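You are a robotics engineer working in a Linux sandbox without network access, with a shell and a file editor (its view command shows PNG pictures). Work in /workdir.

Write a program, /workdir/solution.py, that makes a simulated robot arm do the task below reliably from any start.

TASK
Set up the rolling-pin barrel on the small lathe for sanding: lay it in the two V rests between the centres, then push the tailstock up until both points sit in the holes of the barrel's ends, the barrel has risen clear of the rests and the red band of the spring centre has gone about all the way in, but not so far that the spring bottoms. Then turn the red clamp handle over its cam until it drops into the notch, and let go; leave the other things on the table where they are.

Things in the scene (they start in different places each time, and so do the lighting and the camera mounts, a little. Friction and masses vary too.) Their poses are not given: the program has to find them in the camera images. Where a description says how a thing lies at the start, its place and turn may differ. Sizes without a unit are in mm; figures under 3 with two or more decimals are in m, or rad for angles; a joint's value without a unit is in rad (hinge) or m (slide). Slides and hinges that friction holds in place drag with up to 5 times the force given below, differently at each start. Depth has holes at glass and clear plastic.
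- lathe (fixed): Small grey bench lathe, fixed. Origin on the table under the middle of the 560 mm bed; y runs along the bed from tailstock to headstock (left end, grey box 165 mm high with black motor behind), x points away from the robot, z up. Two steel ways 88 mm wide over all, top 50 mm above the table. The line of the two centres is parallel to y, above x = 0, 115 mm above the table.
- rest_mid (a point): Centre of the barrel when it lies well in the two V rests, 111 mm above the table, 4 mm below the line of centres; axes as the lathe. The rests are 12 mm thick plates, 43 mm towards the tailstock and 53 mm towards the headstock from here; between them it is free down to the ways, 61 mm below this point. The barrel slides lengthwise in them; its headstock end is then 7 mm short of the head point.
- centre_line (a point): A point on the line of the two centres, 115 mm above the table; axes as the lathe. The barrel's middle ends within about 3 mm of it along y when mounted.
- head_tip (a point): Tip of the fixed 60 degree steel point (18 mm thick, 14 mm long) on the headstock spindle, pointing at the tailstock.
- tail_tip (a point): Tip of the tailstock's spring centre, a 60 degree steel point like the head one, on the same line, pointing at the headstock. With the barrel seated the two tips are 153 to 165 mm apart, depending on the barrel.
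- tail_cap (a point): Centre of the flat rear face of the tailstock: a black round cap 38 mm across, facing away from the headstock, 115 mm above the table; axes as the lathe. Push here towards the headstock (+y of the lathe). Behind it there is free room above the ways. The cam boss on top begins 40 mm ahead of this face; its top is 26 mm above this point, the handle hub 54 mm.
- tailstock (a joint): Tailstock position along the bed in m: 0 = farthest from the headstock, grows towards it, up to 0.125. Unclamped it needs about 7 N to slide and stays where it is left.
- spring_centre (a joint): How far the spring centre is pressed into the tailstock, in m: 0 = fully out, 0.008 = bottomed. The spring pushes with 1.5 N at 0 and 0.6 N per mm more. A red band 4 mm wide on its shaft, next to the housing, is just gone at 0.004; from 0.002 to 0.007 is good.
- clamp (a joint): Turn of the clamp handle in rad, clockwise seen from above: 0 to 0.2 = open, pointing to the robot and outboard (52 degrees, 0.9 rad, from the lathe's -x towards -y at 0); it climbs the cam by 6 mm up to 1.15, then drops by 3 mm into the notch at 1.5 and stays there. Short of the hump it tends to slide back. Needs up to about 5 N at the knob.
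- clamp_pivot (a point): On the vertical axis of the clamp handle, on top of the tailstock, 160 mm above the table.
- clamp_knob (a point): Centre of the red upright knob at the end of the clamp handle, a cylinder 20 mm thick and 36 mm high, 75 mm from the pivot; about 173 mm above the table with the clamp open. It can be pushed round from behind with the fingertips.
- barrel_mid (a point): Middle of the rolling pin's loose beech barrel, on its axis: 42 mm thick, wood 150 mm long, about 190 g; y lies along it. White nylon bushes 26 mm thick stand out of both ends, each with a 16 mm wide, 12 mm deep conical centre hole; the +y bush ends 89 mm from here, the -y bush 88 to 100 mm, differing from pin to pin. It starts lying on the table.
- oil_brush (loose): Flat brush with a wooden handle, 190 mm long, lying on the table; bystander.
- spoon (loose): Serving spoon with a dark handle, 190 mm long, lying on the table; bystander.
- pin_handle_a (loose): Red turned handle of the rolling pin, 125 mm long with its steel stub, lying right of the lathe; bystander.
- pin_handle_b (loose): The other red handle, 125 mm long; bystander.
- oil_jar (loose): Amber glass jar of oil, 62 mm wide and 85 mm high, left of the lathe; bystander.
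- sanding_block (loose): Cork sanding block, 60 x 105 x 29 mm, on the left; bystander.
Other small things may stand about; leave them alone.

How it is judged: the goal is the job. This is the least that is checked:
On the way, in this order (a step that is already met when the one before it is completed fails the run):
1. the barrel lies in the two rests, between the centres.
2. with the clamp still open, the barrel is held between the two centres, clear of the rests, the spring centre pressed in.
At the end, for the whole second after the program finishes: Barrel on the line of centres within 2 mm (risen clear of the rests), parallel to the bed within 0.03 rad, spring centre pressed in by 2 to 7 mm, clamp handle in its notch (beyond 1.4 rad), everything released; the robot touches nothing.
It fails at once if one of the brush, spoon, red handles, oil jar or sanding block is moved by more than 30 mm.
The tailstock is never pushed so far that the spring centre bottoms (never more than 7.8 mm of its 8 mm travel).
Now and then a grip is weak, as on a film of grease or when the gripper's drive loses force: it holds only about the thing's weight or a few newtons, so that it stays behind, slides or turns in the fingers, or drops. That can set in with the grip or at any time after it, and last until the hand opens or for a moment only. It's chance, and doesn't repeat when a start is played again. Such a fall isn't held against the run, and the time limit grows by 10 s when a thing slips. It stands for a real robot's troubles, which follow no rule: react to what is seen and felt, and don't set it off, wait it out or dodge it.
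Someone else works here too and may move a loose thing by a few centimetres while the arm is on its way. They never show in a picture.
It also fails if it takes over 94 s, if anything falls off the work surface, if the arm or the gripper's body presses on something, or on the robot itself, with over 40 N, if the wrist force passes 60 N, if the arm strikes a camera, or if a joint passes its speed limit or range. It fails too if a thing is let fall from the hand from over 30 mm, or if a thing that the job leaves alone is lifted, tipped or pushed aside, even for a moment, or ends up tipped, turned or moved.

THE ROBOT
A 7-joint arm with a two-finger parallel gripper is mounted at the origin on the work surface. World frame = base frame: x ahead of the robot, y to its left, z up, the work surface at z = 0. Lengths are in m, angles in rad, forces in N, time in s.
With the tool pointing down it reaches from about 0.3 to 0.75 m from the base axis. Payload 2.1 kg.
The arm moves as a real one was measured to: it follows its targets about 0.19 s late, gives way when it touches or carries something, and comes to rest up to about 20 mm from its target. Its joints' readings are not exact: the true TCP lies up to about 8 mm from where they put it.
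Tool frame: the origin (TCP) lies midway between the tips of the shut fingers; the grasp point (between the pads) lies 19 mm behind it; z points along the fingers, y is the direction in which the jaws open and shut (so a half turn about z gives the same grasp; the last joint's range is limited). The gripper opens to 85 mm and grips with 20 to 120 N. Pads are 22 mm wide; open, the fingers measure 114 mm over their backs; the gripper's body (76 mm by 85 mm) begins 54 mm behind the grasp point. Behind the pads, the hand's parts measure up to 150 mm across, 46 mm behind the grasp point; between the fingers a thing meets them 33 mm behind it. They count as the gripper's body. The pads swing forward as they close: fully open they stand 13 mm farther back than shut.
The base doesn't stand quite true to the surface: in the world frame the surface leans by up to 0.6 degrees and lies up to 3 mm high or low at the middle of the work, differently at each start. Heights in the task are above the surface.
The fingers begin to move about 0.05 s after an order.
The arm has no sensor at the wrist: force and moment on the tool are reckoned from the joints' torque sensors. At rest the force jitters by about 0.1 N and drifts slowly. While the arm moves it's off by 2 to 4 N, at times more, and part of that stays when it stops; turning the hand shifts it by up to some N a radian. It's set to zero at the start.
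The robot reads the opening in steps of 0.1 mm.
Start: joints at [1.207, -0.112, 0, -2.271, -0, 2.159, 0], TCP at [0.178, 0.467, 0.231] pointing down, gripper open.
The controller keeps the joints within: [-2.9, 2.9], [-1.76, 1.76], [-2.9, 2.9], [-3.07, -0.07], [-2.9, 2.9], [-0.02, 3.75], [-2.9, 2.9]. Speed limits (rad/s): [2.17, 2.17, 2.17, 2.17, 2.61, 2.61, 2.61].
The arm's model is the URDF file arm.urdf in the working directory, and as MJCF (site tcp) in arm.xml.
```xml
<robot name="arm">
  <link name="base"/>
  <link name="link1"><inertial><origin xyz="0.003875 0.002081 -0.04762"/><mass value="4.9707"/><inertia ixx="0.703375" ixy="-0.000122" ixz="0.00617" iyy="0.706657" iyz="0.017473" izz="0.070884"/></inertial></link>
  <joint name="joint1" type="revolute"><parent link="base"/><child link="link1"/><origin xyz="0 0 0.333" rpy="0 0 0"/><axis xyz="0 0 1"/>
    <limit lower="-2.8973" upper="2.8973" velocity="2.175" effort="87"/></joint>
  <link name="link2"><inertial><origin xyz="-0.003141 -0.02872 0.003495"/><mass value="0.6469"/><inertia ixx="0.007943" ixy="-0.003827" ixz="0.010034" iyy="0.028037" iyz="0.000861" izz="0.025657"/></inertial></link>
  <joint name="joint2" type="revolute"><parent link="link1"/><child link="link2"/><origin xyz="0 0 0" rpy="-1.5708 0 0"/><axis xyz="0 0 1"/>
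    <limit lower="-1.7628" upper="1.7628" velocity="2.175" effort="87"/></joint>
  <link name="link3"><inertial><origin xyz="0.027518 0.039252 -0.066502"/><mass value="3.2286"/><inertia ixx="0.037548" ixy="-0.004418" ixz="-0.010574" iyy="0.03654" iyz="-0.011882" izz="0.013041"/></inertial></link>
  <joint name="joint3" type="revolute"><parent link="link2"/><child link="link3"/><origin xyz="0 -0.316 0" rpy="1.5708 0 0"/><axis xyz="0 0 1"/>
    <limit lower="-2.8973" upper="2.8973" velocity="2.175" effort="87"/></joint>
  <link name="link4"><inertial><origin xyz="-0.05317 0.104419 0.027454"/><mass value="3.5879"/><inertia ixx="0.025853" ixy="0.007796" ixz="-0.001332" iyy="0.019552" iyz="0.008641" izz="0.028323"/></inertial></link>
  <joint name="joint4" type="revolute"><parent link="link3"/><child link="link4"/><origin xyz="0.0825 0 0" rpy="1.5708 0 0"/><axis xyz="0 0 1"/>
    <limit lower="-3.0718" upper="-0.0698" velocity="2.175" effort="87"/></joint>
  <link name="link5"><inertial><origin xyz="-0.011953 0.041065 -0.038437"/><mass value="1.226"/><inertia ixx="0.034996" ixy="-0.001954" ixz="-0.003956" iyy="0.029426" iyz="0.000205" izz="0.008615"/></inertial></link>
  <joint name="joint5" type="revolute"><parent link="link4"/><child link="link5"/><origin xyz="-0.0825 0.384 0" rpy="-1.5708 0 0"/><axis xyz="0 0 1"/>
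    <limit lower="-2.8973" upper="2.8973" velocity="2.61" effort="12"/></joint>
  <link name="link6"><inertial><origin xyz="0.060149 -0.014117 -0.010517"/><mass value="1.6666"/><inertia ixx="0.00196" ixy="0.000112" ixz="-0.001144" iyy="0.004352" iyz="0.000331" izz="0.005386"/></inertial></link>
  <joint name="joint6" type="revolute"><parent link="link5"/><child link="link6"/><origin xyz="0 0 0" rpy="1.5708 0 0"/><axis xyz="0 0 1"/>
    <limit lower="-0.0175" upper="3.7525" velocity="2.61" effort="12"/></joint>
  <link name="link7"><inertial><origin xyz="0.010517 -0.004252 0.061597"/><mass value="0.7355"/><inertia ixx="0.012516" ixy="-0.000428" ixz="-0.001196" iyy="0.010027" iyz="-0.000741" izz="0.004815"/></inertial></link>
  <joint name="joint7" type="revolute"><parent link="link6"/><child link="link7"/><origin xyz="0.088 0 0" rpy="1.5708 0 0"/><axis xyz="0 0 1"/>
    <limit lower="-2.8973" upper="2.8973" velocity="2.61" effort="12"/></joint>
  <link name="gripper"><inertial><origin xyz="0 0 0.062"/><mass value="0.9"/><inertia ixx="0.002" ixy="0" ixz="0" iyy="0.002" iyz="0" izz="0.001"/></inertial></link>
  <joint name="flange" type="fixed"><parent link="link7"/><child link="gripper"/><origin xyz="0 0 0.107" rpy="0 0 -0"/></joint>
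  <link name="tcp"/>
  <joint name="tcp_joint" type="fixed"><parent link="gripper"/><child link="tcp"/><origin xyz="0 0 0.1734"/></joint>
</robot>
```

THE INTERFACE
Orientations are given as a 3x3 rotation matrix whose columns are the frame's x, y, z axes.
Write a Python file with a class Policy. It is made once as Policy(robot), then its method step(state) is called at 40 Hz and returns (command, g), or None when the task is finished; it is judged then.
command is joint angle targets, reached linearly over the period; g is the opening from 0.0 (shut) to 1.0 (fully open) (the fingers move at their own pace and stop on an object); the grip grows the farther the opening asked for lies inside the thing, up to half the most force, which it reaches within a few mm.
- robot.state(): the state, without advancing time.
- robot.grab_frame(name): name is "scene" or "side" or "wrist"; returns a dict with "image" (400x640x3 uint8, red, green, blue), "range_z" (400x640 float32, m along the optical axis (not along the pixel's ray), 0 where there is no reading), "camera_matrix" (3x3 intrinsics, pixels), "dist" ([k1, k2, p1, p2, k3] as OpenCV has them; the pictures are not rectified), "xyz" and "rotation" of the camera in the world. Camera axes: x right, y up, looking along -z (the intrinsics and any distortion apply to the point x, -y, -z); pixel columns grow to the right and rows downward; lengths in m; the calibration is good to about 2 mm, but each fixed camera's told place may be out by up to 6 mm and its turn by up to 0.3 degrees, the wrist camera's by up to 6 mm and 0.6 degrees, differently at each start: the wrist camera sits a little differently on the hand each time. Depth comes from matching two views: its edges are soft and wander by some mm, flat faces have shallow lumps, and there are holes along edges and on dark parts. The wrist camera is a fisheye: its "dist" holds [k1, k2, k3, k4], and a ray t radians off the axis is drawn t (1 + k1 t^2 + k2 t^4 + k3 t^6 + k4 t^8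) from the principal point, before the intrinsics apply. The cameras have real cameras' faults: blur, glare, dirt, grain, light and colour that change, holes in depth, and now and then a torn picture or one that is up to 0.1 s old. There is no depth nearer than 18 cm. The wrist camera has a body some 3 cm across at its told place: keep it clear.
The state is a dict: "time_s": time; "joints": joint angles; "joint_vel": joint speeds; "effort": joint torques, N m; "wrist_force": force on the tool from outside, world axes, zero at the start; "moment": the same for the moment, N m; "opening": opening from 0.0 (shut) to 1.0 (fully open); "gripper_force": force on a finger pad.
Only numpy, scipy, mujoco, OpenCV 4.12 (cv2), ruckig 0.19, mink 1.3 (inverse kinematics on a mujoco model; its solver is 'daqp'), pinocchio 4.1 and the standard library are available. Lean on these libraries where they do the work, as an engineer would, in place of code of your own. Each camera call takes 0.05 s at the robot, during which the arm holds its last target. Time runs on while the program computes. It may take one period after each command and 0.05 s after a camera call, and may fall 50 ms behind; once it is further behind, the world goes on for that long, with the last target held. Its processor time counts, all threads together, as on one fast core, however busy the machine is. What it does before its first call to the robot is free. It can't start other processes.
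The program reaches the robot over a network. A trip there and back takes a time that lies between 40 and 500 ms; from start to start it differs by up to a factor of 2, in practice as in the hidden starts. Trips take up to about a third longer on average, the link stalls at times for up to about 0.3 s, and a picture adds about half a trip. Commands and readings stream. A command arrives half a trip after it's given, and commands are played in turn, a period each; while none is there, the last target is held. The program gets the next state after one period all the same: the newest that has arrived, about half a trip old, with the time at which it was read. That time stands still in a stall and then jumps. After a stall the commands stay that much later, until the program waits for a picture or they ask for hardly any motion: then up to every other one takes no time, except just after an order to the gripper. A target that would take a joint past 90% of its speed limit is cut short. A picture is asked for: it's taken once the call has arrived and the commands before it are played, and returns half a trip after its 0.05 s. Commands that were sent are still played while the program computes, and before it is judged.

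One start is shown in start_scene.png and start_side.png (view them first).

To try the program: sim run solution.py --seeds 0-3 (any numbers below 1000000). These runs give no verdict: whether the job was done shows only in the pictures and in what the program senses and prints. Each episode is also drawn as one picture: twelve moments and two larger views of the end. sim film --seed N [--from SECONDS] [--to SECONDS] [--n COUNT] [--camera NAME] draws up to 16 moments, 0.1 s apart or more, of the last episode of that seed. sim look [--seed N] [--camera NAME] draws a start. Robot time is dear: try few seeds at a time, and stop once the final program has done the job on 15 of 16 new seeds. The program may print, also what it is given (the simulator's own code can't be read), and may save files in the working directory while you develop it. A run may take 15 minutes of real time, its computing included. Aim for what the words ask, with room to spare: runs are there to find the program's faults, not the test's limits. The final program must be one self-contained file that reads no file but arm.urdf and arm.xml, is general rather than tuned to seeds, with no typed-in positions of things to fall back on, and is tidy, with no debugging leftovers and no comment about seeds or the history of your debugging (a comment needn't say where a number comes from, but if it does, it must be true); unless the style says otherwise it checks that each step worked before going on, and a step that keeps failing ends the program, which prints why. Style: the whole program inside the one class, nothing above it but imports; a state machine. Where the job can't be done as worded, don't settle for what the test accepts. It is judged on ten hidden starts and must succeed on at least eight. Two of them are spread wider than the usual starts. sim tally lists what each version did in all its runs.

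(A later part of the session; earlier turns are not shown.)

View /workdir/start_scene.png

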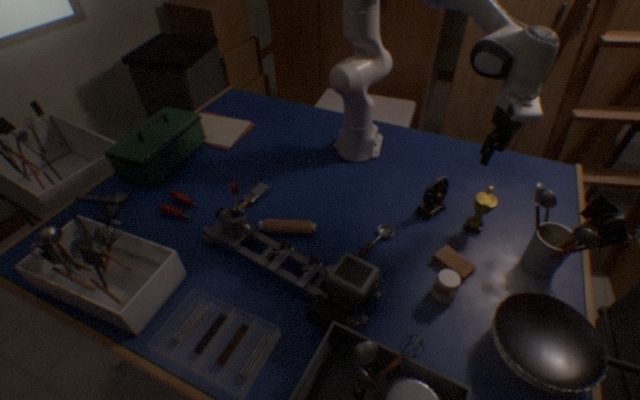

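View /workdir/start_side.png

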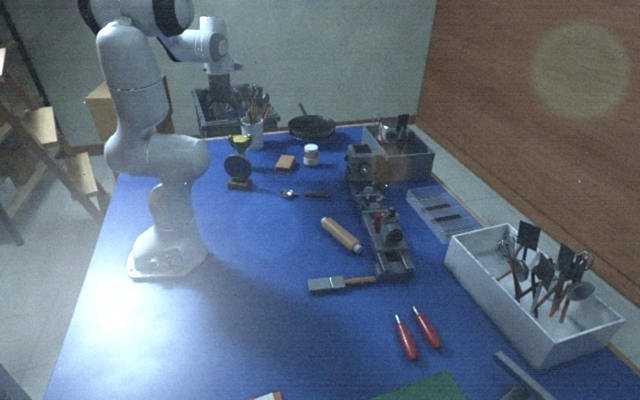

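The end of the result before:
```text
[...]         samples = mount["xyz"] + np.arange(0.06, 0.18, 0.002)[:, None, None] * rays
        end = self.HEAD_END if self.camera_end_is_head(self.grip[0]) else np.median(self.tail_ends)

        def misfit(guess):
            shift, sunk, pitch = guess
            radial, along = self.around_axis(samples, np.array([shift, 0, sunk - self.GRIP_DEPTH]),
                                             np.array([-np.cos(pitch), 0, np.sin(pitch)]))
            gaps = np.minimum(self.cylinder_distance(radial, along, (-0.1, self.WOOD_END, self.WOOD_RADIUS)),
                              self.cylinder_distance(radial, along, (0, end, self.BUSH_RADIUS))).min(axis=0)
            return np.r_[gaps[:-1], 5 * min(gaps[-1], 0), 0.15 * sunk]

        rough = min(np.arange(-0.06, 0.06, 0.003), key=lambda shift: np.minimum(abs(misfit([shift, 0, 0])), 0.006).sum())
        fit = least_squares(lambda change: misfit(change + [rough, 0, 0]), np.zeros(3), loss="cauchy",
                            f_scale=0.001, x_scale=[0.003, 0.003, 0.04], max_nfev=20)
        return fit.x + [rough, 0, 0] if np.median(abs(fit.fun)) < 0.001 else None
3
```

```bash
cd /workdir && awk 'length>120 {print FILENAME": "FNR}' solution.py; sed -n 1,420p solution.py
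```

```bash
cd /workdir && sed -n 420,790p solution.py
```

```bash
cd /workdir && sed -n '790,$p' solution.py; sim tally
```

```text
solution.py: 527
solution.py: 918
solution.py: 1074
import collections
import itertools

import cv2
import mink
import mujoco
import numpy as np
import ruckig
from scipy import fft
from scipy.optimize import least_squares
from scipy.spatial import cKDTree
from scipy.spatial.transform import Rotation


class Policy:
    """Mounts the rolling-pin barrel between the centres of the lathe and clamps the tailstock.

    A state machine: each state is a generator that yields once per control period and returns
    the name of the next state.

        locate -> survey -> hover -> grasp -> carry -> lay -> inspect -> done
                                                     inspect <-> push, inspect <-> clamp

    A barrel that is lost or lies badly leads back to survey. A step that keeps failing raises
    RuntimeError, which ends the program with the reason printed.

    Heights are above the table. A hand pose is [x, y, z, yaw, tilt about x, tilt about y].
    The lathe frame used here has its origin on the table under rest_mid.
    """

    PERIOD = 0.025
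    TRIES = {"locate": 3, "survey": 8, "hover": 9, "grasp": 5, "carry": 6, "lay": 5,
             "inspect": 12, "push": 5, "clamp": 3}

    # Arm and hand.
    JOINT_OFFSETS = np.array([0, 0.0075, 0, 0, 0.0103, 0, 0])  # true minus read, from camera views
    # The arm behaves as springs and dampers in its joints and at its flange, with joint friction.
    JOINT_SPRINGS, FLANGE_SPRINGS = np.diag([40, 30, 50, 25, 35, 25, 10]), np.diag([400] * 3 + [15] * 3)
    JOINT_DAMPERS, FLANGE_DAMPERS = np.diag([4, 6, 5, 5, 3, 2, 1]), np.diag([37] * 3 + [2] * 3)
    JOINT_FRICTION = np.array([0.7, 1.25, 0.45, 0.95, 0.75, 0.85, 0.38])
    JOINT_BIAS = np.array([-0.1, -1.95, -0.1, 0.86, 0.17, 0.1, 0.06])
    TRIM_RATE = 1.5
    DOWN = np.diag([1.0, -1.0, -1.0])
    STROKE = 0.085
    OPEN_TIP_CORNERS = np.array([[-0.009, 0.0425, -0.013], [-0.009, -0.0507, -0.013]])
    PUSHING_EDGE = np.array([-0.009, 0.0, 0.0])
    GRIP_DEPTH = 0.018
    TRAVEL_HEIGHT = 0.225
    PUSH_STANCES = [(0.65, 0.0), (0.65, 0.15), (0.65, 0.3), (0.6, 0.45), (0.52, 0.6)]  # lean back, lean in
    CREEP = 0.006

    # Barrel.
    WEIGHT = 1.9
    WOOD_RADIUS, WOOD_END = 0.021, 0.075
    BUSH_RADIUS, HEAD_END, HOLE_DEPTH = 0.013, 0.089, 0.012

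    # Lathe. CAP and TAIL_TIP are along the bed from the clamp's pivot.
    REST_HEIGHT, CENTRE_HEIGHT, HEAD_TIP = 0.111, 0.115, 0.096
    CAP, TAIL_TIP = -0.066, 0.0495
    LAY_AT = -0.004
    SPRING_FIRST, SPRING_AIM, SPRING_LEAST, SPRING_MOST = -0.004, 0.0045, 0.0033, 0.007
    KNOB_ARM, KNOB_RADIUS, HANDLE_ZERO, NOTCH = 0.075, 0.010, np.pi + 0.9, 1.5

    # Surfaces the depth camera sees, in mm. Boxes: x0 x1 y0 y1 z0 z1 rounding, mirrored in x.
    # Cylinders: from, to, radius; SHAFTS lie on the line of centres, POSTS on the clamp's pivot.
    BED_BOXES = np.array([[21.8, 44, -310, 250, 20, 49.8, 0], [-45.5, 45.5, -54.2, -31.8, 40, 58, 0],
                          [-45.5, 45.5, 41.8, 64.2, 40, 58, 0], [-15.3, 15.3, -49, -37.5, 50, 84.5, 0],
                          [-15.3, 15.3, 47, 58.5, 50, 84.5, 0], [-30, 30, -103, -87, 20, 45, 0],
                          [-30, 30, 77, 94, 20, 45, 0], [-46.5, 46.5, 132.9, 233, 48, 166.3, 16.5]]) / 1000
    BED_SHAFTS = np.array([[113, 140, 16.8], [127.2, 140, 23.5], [230, 246, 40], [230, 252, 12]]) / 1000
    TAIL_BOXES = np.array([[-47, 47, -54.7, 17.8, 48.5, 64, 4.7], [-24, 24, -50, 9.7, 50, 113.8, 6.6]]) / 1000
    TAIL_SHAFTS = np.array([[-51.4, 22.9, 20.6], [-65.8, -40, 18.6]]) / 1000
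    TAIL_POSTS = np.array([[119, 141, 26.7], [130, 163, 11.8]]) / 1000
    MAP_SIZE, MAP_CELL = 216, 0.006
    SURVEY_SPOTS = [[-0.06, -0.04, 0.30], [0.04, -0.12, 0.28], [-0.06, 0.1, 0.30], [-0.12, -0.18, 0.30]]

    def __init__(self, robot):
        self.robot = robot
        cv2.setNumThreads(1)
        self.model = mujoco.MjModel.from_xml_path("arm.xml")
        self.data = mujoco.MjData(self.model)
        self.tcp_task = mink.FrameTask("tcp", "site", position_cost=1.0, orientation_cost=0.5)
        self.elbow_task = mink.PostureTask(self.model, cost=[0, 0, 0.02, 0, 0, 0, 0])
        self.elbow_task.set_target(np.zeros(7))
        self.limits = [mink.ConfigurationLimit(self.model)]
        self.ik = mink.Configuration(self.model)
        self.planner = ruckig.Ruckig(6, self.PERIOD)
        self.path, self.path_out = ruckig.InputParameter(6), ruckig.OutputParameter(6)
        self.path.synchronization = ruckig.Synchronization.Phase
        self.path.max_acceleration = [1.0, 1.0, 1.0, 4.0, 2.5, 2.5]
        self.path.max_jerk = [6.0, 6.0, 6.0, 25.0, 15.0, 15.0]
        self.random = np.random.default_rng(0)

        self.state = None
        self.stale = False
        self.joints = None               # joint angles of the reference
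        self.joint_speed = np.zeros(7)
        self.opening = 1.0
        self.load = np.zeros(3)          # force the hand is to exert
        self.sliding = np.zeros(7)       # direction in which each joint last moved, -1 to 1
        self.yielding = np.eye(3)        # how far the TCP gives way per newton
        self.trim = np.zeros(6)          # added to the reference to cancel what error is left
        self.trim_axes = np.eye(6)       # directions in which the trim is being learnt
        self.recent = collections.deque(maxlen=20)

        self.plans = self.lathe_plans()
        lattice = np.mgrid[-0.05:0.05:0.004, -0.31:0.26:0.004, 0.03:0.17:0.004].reshape(3, -1).T
        self.bed_surface = lattice[abs(self.parts_distance(lattice, self.BED_BOXES, self.BED_SHAFTS)) < 0.002]
        self.rays = {}
        self.corner_sightings = []
        self.camera_shift = np.zeros(3)  # error of the wrist camera's told place, tool frame
        self.floor = 0.0                 # height of the table in the arm's own reckoning
        self.lathe = None                # x, y, yaw, and the pivot's place along the bed
        self.turn = 0.0                  # of the clamp handle
        self.clutter = None              # points of tall things away from the lathe
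        self.tall_things = np.zeros((0, 3))
        self.barrel = None               # middle, and axis towards the short bush
        self.tail_ends = []              # measurements of middle to end of the long bush
        self.grip = None                 # hand pose and opening of the planned grasp
        self.held = None                 # the barrel's shift and pitch in the hand
        self.resting_height = self.REST_HEIGHT
        self.stance = None               # how the hand leans for pushing
        self.pushed_to = None            # fingertips' farthest point in the last push
        self.push_lead = 0.0             # how far the target ran ahead of them then

        self.tries = collections.Counter()
        self.fruitless_searches = 0
        self.trouble = "no reason noted"
        self.machine = self.run()

    # ------------------------------------------------------------------ state machine

    def step(self, state):
        first = self.state is None
        self.stale = not first and state["time_s"] <= self.state["time_s"]
        self.state = state
        if first:
            self.joints = state["joints"] + self.JOINT_OFFSETS
            self.restart_path(self.pose_of(*self.fk(self.joints), near_yaw=state["joints"][0]))
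        try:
            next(self.machine)
        except StopIteration:
            return None
        except RuntimeError as why:
            print(f"Giving up: {why}")
            return None
        return self.servo(), self.opening

    def run(self):
        name = "locate"
        while name != "done":
            self.tries[name] += 1
            if self.tries[name] > self.TRIES[name]:
                raise RuntimeError(f"step '{name}' keeps failing; last trouble: {self.trouble}")
            name = yield from getattr(self, name)()

    def setback(self, trouble, then):
        self.trouble = trouble
        print(f"{self.state['time_s']:.1f} s: {trouble}")
        return then

    # ------------------------------------------------------------------ states

    def locate(self):
        """Find the lathe roughly with the fixed cameras."""
        yield
        self.look()
        points = np.vstack([self.look(name)["points"] for name in ("scene", "side")])
        self.lathe = self.match_lathe(points)
        if self.lathe is None:
            return self.setback("the fixed cameras show no lathe", "locate")
        ceiling = np.where(points[:, 0] > 0.5, 0.4, 0.2)  # nearer and higher is the arm itself
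        points = self.thin(points[(points[:, 2] > 0.06) & (points[:, 2] < ceiling)], 0.008)
        x, y, _ = self.to_lathe(points).T
        self.clutter = points[(abs(x) > 0.09) | (abs(y + 0.03) > 0.32)]
        return "survey"

    def survey(self):
        """From high up, measure the lathe and find the barrel."""
        self.opening = 1.0
        spot = self.SURVEY_SPOTS[self.fruitless_searches % len(self.SURVEY_SPOTS)]
        yield from self.travel(self.over_lathe(spot), within=0.015)
        views = yield from self.look_when_still(2)
        if not self.fit_lathe(views):
            return self.setback("the lathe does not fit its model", "locate")
        self.barrel = self.find_barrel(views[-1])
        for name in ("side", "scene"):
            self.barrel = self.barrel or self.find_barrel(self.look(name))
        if self.barrel is None:
            self.fruitless_searches += 1
            return self.setback("no barrel in sight", "survey")
        points = self.without_barrel(views[-1]["points"])
        self.tall_things = np.vstack([self.thin(points[points[:, 2] > 0.045], 0.006),
                                      self.from_lathe(self.bed_surface), self.without_barrel(self.clutter)])
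        if self.tries["lay"] and self.lies_well(*self.on_lathe([self.barrel])):
            return "inspect"
        self.grip = self.plan_grasp(views[-1])
        if self.grip is None:
            self.fruitless_searches += 1
            return self.setback("no room to grasp the barrel", "survey")
        return "hover"

    def hover(self):
        """Look at the barrel from close by; it may have been moved or still be rolling."""
        mid, yaw = self.barrel[0], self.grip[0][3]
        spot = mid + [0.05 * np.cos(yaw), 0.05 * np.sin(yaw), 0.13]
        for place in (spot, mid):
            spot[2] = max(spot[2], self.highest_near(place, 0.09) - 0.025, self.highest_near(place, 0.07) + 0.015)
        yield from self.travel(np.r_[spot, yaw, 0, 0], within=0.012)
        views = yield from self.look_when_still(3)
        sightings = [self.find_barrel(view, near=mid) for view in views]
        sightings = [sighting for sighting in sightings if sighting is not None]
        if len(sightings) < 2:
            return self.setback("the barrel is not where it was", "survey")
        self.barrel = sightings[-1]
        moved = np.linalg.norm(self.barrel[0] - mid) > 0.02
        rolling = np.linalg.norm(np.cross(sightings[0][0] - self.barrel[0], self.barrel[1])) > 0.003
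        if not (moved or rolling):
            self.measure_ends(views)
        self.grip = self.plan_grasp(views[-1])
        if self.grip is None:
            return self.setback("no room to grasp the barrel", "survey")
        if moved or rolling:
            return self.setback("the barrel has moved", "hover")
        return "grasp"

    def grasp(self):
        """Come down along the fingers, close them and lift the same way."""
        pose, width = self.grip
        self.opening = width / self.STROKE
        free = ((yield from self.move(self.approach(self.reference()[2]), 0.2, within=0.005))
                and (yield from self.move(self.approach(self.barrel[0][2] + 0.068), 0.12, within=0.004, limit=8)))
        if free and not self.barrel_in_place((yield from self.look_when_still(1))[0]):
            yield from self.withdraw()
            return self.setback("the barrel has moved", "hover")
        if not (free and (yield from self.move(pose, 0.08, within=0.0025, limit=8))):
            yield from self.withdraw()
            return self.setback("the hand met something on the way to the barrel", "hover")
        yield from self.set_fingers(0.0)
        if not self.holding():
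            yield from self.set_fingers(width / self.STROKE)
            yield from self.withdraw()
            return self.setback("the fingers did not close on the barrel", "hover")

        self.load = np.array([0, 0, self.WEIGHT])
        lifted = yield from self.move(self.approach(self.TRAVEL_HEIGHT), 0.25, within=0.01, carrying=True)
        if lifted and (yield from self.check_grip()):
            return "carry"
        if self.holding():
            yield from self.set_down()
            return self.setback("the barrel did not come up straight", "hover")
        self.opening, self.load = width / self.STROKE, np.zeros(3)
        yield from self.withdraw()
        return self.setback("the barrel slipped out as it was lifted", "hover")

    def carry(self):
        """Take the barrel over the rests and check again how it sits in the hand."""
        over_rests = self.lay_pose(self.held[0], 0, self.TRAVEL_HEIGHT + self.GRIP_DEPTH)
        if (yield from self.move(over_rests, 0.3, within=0.008, carrying=True)) and (yield from self.check_grip()):
            return "lay"
        if self.holding():
            yield from self.move(self.approach(self.TRAVEL_HEIGHT), 0.3, within=0.008, carrying=True)
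        if not self.holding():
            return (yield from self.lost_barrel())
        yield from self.set_down()
        return self.setback("the barrel has shifted too far in the hand", "hover")

    def lay(self):
        """Lower the barrel until the rests are felt, then let go."""
        shift, sunk, pitch = self.held
        pitch -= np.clip(pitch, -0.06, 0.06)
        height = self.REST_HEIGHT + sunk
        clear = yield from self.move(self.lay_pose(shift, pitch, height + 0.03), 0.2, within=0.004,
                                     limit=9, carrying=True)
        if clear:
            yield from self.move(self.lay_pose(shift, pitch, height - 0.012), 0.035, within=0.001,
                                 limit=5, carrying=True, along=[0, 0, 1])
        if not self.holding():
            return (yield from self.lost_barrel())
        if self.pose()[2] > self.lay_pose(shift, pitch, height + 0.009)[2]:
            yield from self.rise()
            return self.setback("the barrel came down on something above the rests", "carry")
        yield from self.set_fingers(0.85)
        yield from self.rise()
        return "inspect"

    def inspect(self):
        """Measure barrel, spring centre and clamp, and decide what is left to do."""
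        yield from self.travel(self.over_lathe([0.025, -0.025, 0.24]), within=0.012)
        views = yield from self.look_when_still(3)
        if not self.fit_lathe(views):
            return self.setback("the lathe does not fit its model", "inspect")
        sightings = [self.find_barrel(view, near=self.from_lathe([0, 0, self.REST_HEIGHT])) for view in views]
        sightings = [s for s in sightings if s is not None]
        if not sightings:
            return self.setback("the barrel is not on the lathe", "survey")
        mid, skew = self.on_lathe(sightings)
        spring, turn = self.spring_at(self.lathe[3]), self.handle_turn(views)
        if turn is None:
            return self.setback("cannot see the clamp handle", "inspect")
        self.turn = turn
        print(f"{self.state['time_s']:.1f} s: barrel at {np.round(mid * 1000, 1)} mm, skew {skew:.3f}, "
              f"spring {spring * 1000:.1f} mm, clamp {turn:.2f}")

        if not self.lies_well(mid, skew):
            if spring > -0.03:
                raise RuntimeError("the barrel is askew between the centres")
            return self.setback("the barrel does not lie well in the rests", "survey")
        if self.pushed_to is None:
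            self.resting_height = mid[2]
        if spring > self.SPRING_MOST:
            raise RuntimeError("the spring centre is pressed in too far")
        if spring < self.SPRING_LEAST and not (self.tries["clamp"] and spring > 0.0022):
            if turn > 0.5:
                raise RuntimeError("the clamp is shut but the spring centre is not pressed in")
            self.trouble = "the spring centre is not pressed in far enough"
            return "push"
        if mid[2] - self.resting_height < 0.0025 or skew > 0.03:
            return self.setback("the barrel has not risen onto the line of centres", "inspect")
        if turn < self.NOTCH - 0.07:
            self.trouble = "the clamp handle is not in its notch"
            return "clamp"
        print("The barrel is mounted and the tailstock clamped.")
        return "done"

    def push(self):
        """Push the tailstock's cap with the shut fingertips.

        The first push stops short. Where the tailstock is then seen tells exactly how the
        fingertips' reckoned place relates to it, so the next push can be metered out.
        """
        pivot, axis = self.lathe[3], self.bed_axis()
        first = self.pushed_to is None
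        cap = self.from_lathe([0, pivot + self.CAP, self.CENTRE_HEIGHT])
        if not first:
            cap += axis * ((self.pushed_to - cap) @ axis)
        goal = cap + axis * ((self.SPRING_FIRST if first else self.SPRING_AIM) - self.spring_at(pivot))
        run_up = 0.022 if first else 0.014
        start = cap - axis * run_up
        if first:
            self.stance = self.choose_stance(start)
        behind, forward = self.push_pose(start, self.stance), np.r_[axis, 0, 0, 0]
        self.opening = 0.0
        yield from self.travel(np.r_[behind[:2], 0.20, behind[3:]], within=0.008)
        if not (yield from self.move(behind, 0.15, within=0.003, limit=10)):
            yield from self.rise()
            return self.setback("the hand met something behind the tailstock", "inspect")
        farthest, self.push_lead = yield from self.press(
            lambda way: behind + forward * way, lambda: (self.pushing_edge() - start) @ axis,
            (goal - start) @ axis, limit=50, braking=0.9 if first else 1.4, known_lead=self.push_lead, contact=run_up)
        self.pushed_to = start + axis * farthest
        yield from self.rise()
        return "inspect"

    def clamp(self):
        """Take the knob loosely between the fingers and sweep it round with one pad."""
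        gap = 0.05
        ahead = gap / 2 - self.KNOB_RADIUS
        pivot = np.array([0, self.lathe[3], 0])
        start = self.turn - 0.2

        def around(way, height=0.164):
            angle = self.HANDLE_ZERO - start - way / self.KNOB_ARM
            spot = Rotation.from_euler("z", angle).apply([self.KNOB_ARM, -ahead, height])
            return self.over_lathe(pivot + spot, yaw=angle - np.pi)

        def swept():
            x, y, _ = self.to_lathe(self.pose()[:3]) - pivot
            angle = np.arctan2(y, x) % (2 * np.pi) + np.arctan2(ahead, self.KNOB_ARM)
            return (self.HANDLE_ZERO - start - angle) * self.KNOB_ARM

        self.opening = gap / self.STROKE
        yield from self.travel(around(0, self.TRAVEL_HEIGHT), within=0.004)
        if not (yield from self.move(around(0), 0.1, within=0.003, limit=9)):
            yield from self.rise()
            return self.setback("the hand met something at the clamp knob", "inspect")
        end = self.NOTCH + 0.05 * (self.tries["clamp"] - 1)
        yield from self.press(around, swept, (end - start) * self.KNOB_ARM, limit=38)
        yield from self.rise()
        return "inspect"

    def check_grip(self):
        """Measure how the barrel sits in the hand; True if it can be laid down like that."""
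        for _ in range(2):
            held = self.barrel_in_hand((yield from self.look_when_still(1))[0])
            yield
            if held is not None and self.holding():
                self.held = held
                return abs(held[2]) < 0.3 and self.lay_place(held[0], self.grip[0]) is not None
        return False

    def lost_barrel(self):
        self.restart_path(self.reference())
        self.opening, self.load = 0.85, np.zeros(3)
        yield from self.rise()
        return self.setback("the barrel slipped out of the hand", "survey")

    def set_down(self):
        """Set the barrel down where it was picked up; the table levels it."""
        pose, width = self.grip
        yield from self.move(pose, 0.1, within=0.003, limit=20, carrying=True)
        yield from self.set_fingers(width / self.STROKE)
        yield from self.withdraw()

    def withdraw(self):
        yield from self.move(self.approach(self.TRAVEL_HEIGHT), 0.25, within=0.04)

    # ------------------------------------------------------------------ planning

    def over_lathe(self, point, yaw=0.0):
        return np.r_[self.from_lathe(point), self.lathe[2] + yaw, 0, 0]

    def approach(self, height):
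        """Where the hand passes `height` on its straight way to the planned grasp."""
        pose = self.grip[0]
        along = self.rotation_of(pose)[:, 2]
        return pose + np.r_[along * (height - pose[2]) / along[2], 0, 0, 0]

    def spring_at(self, pivot):
        """Compression of the spring centre with the barrel seated; negative while short of it."""
```

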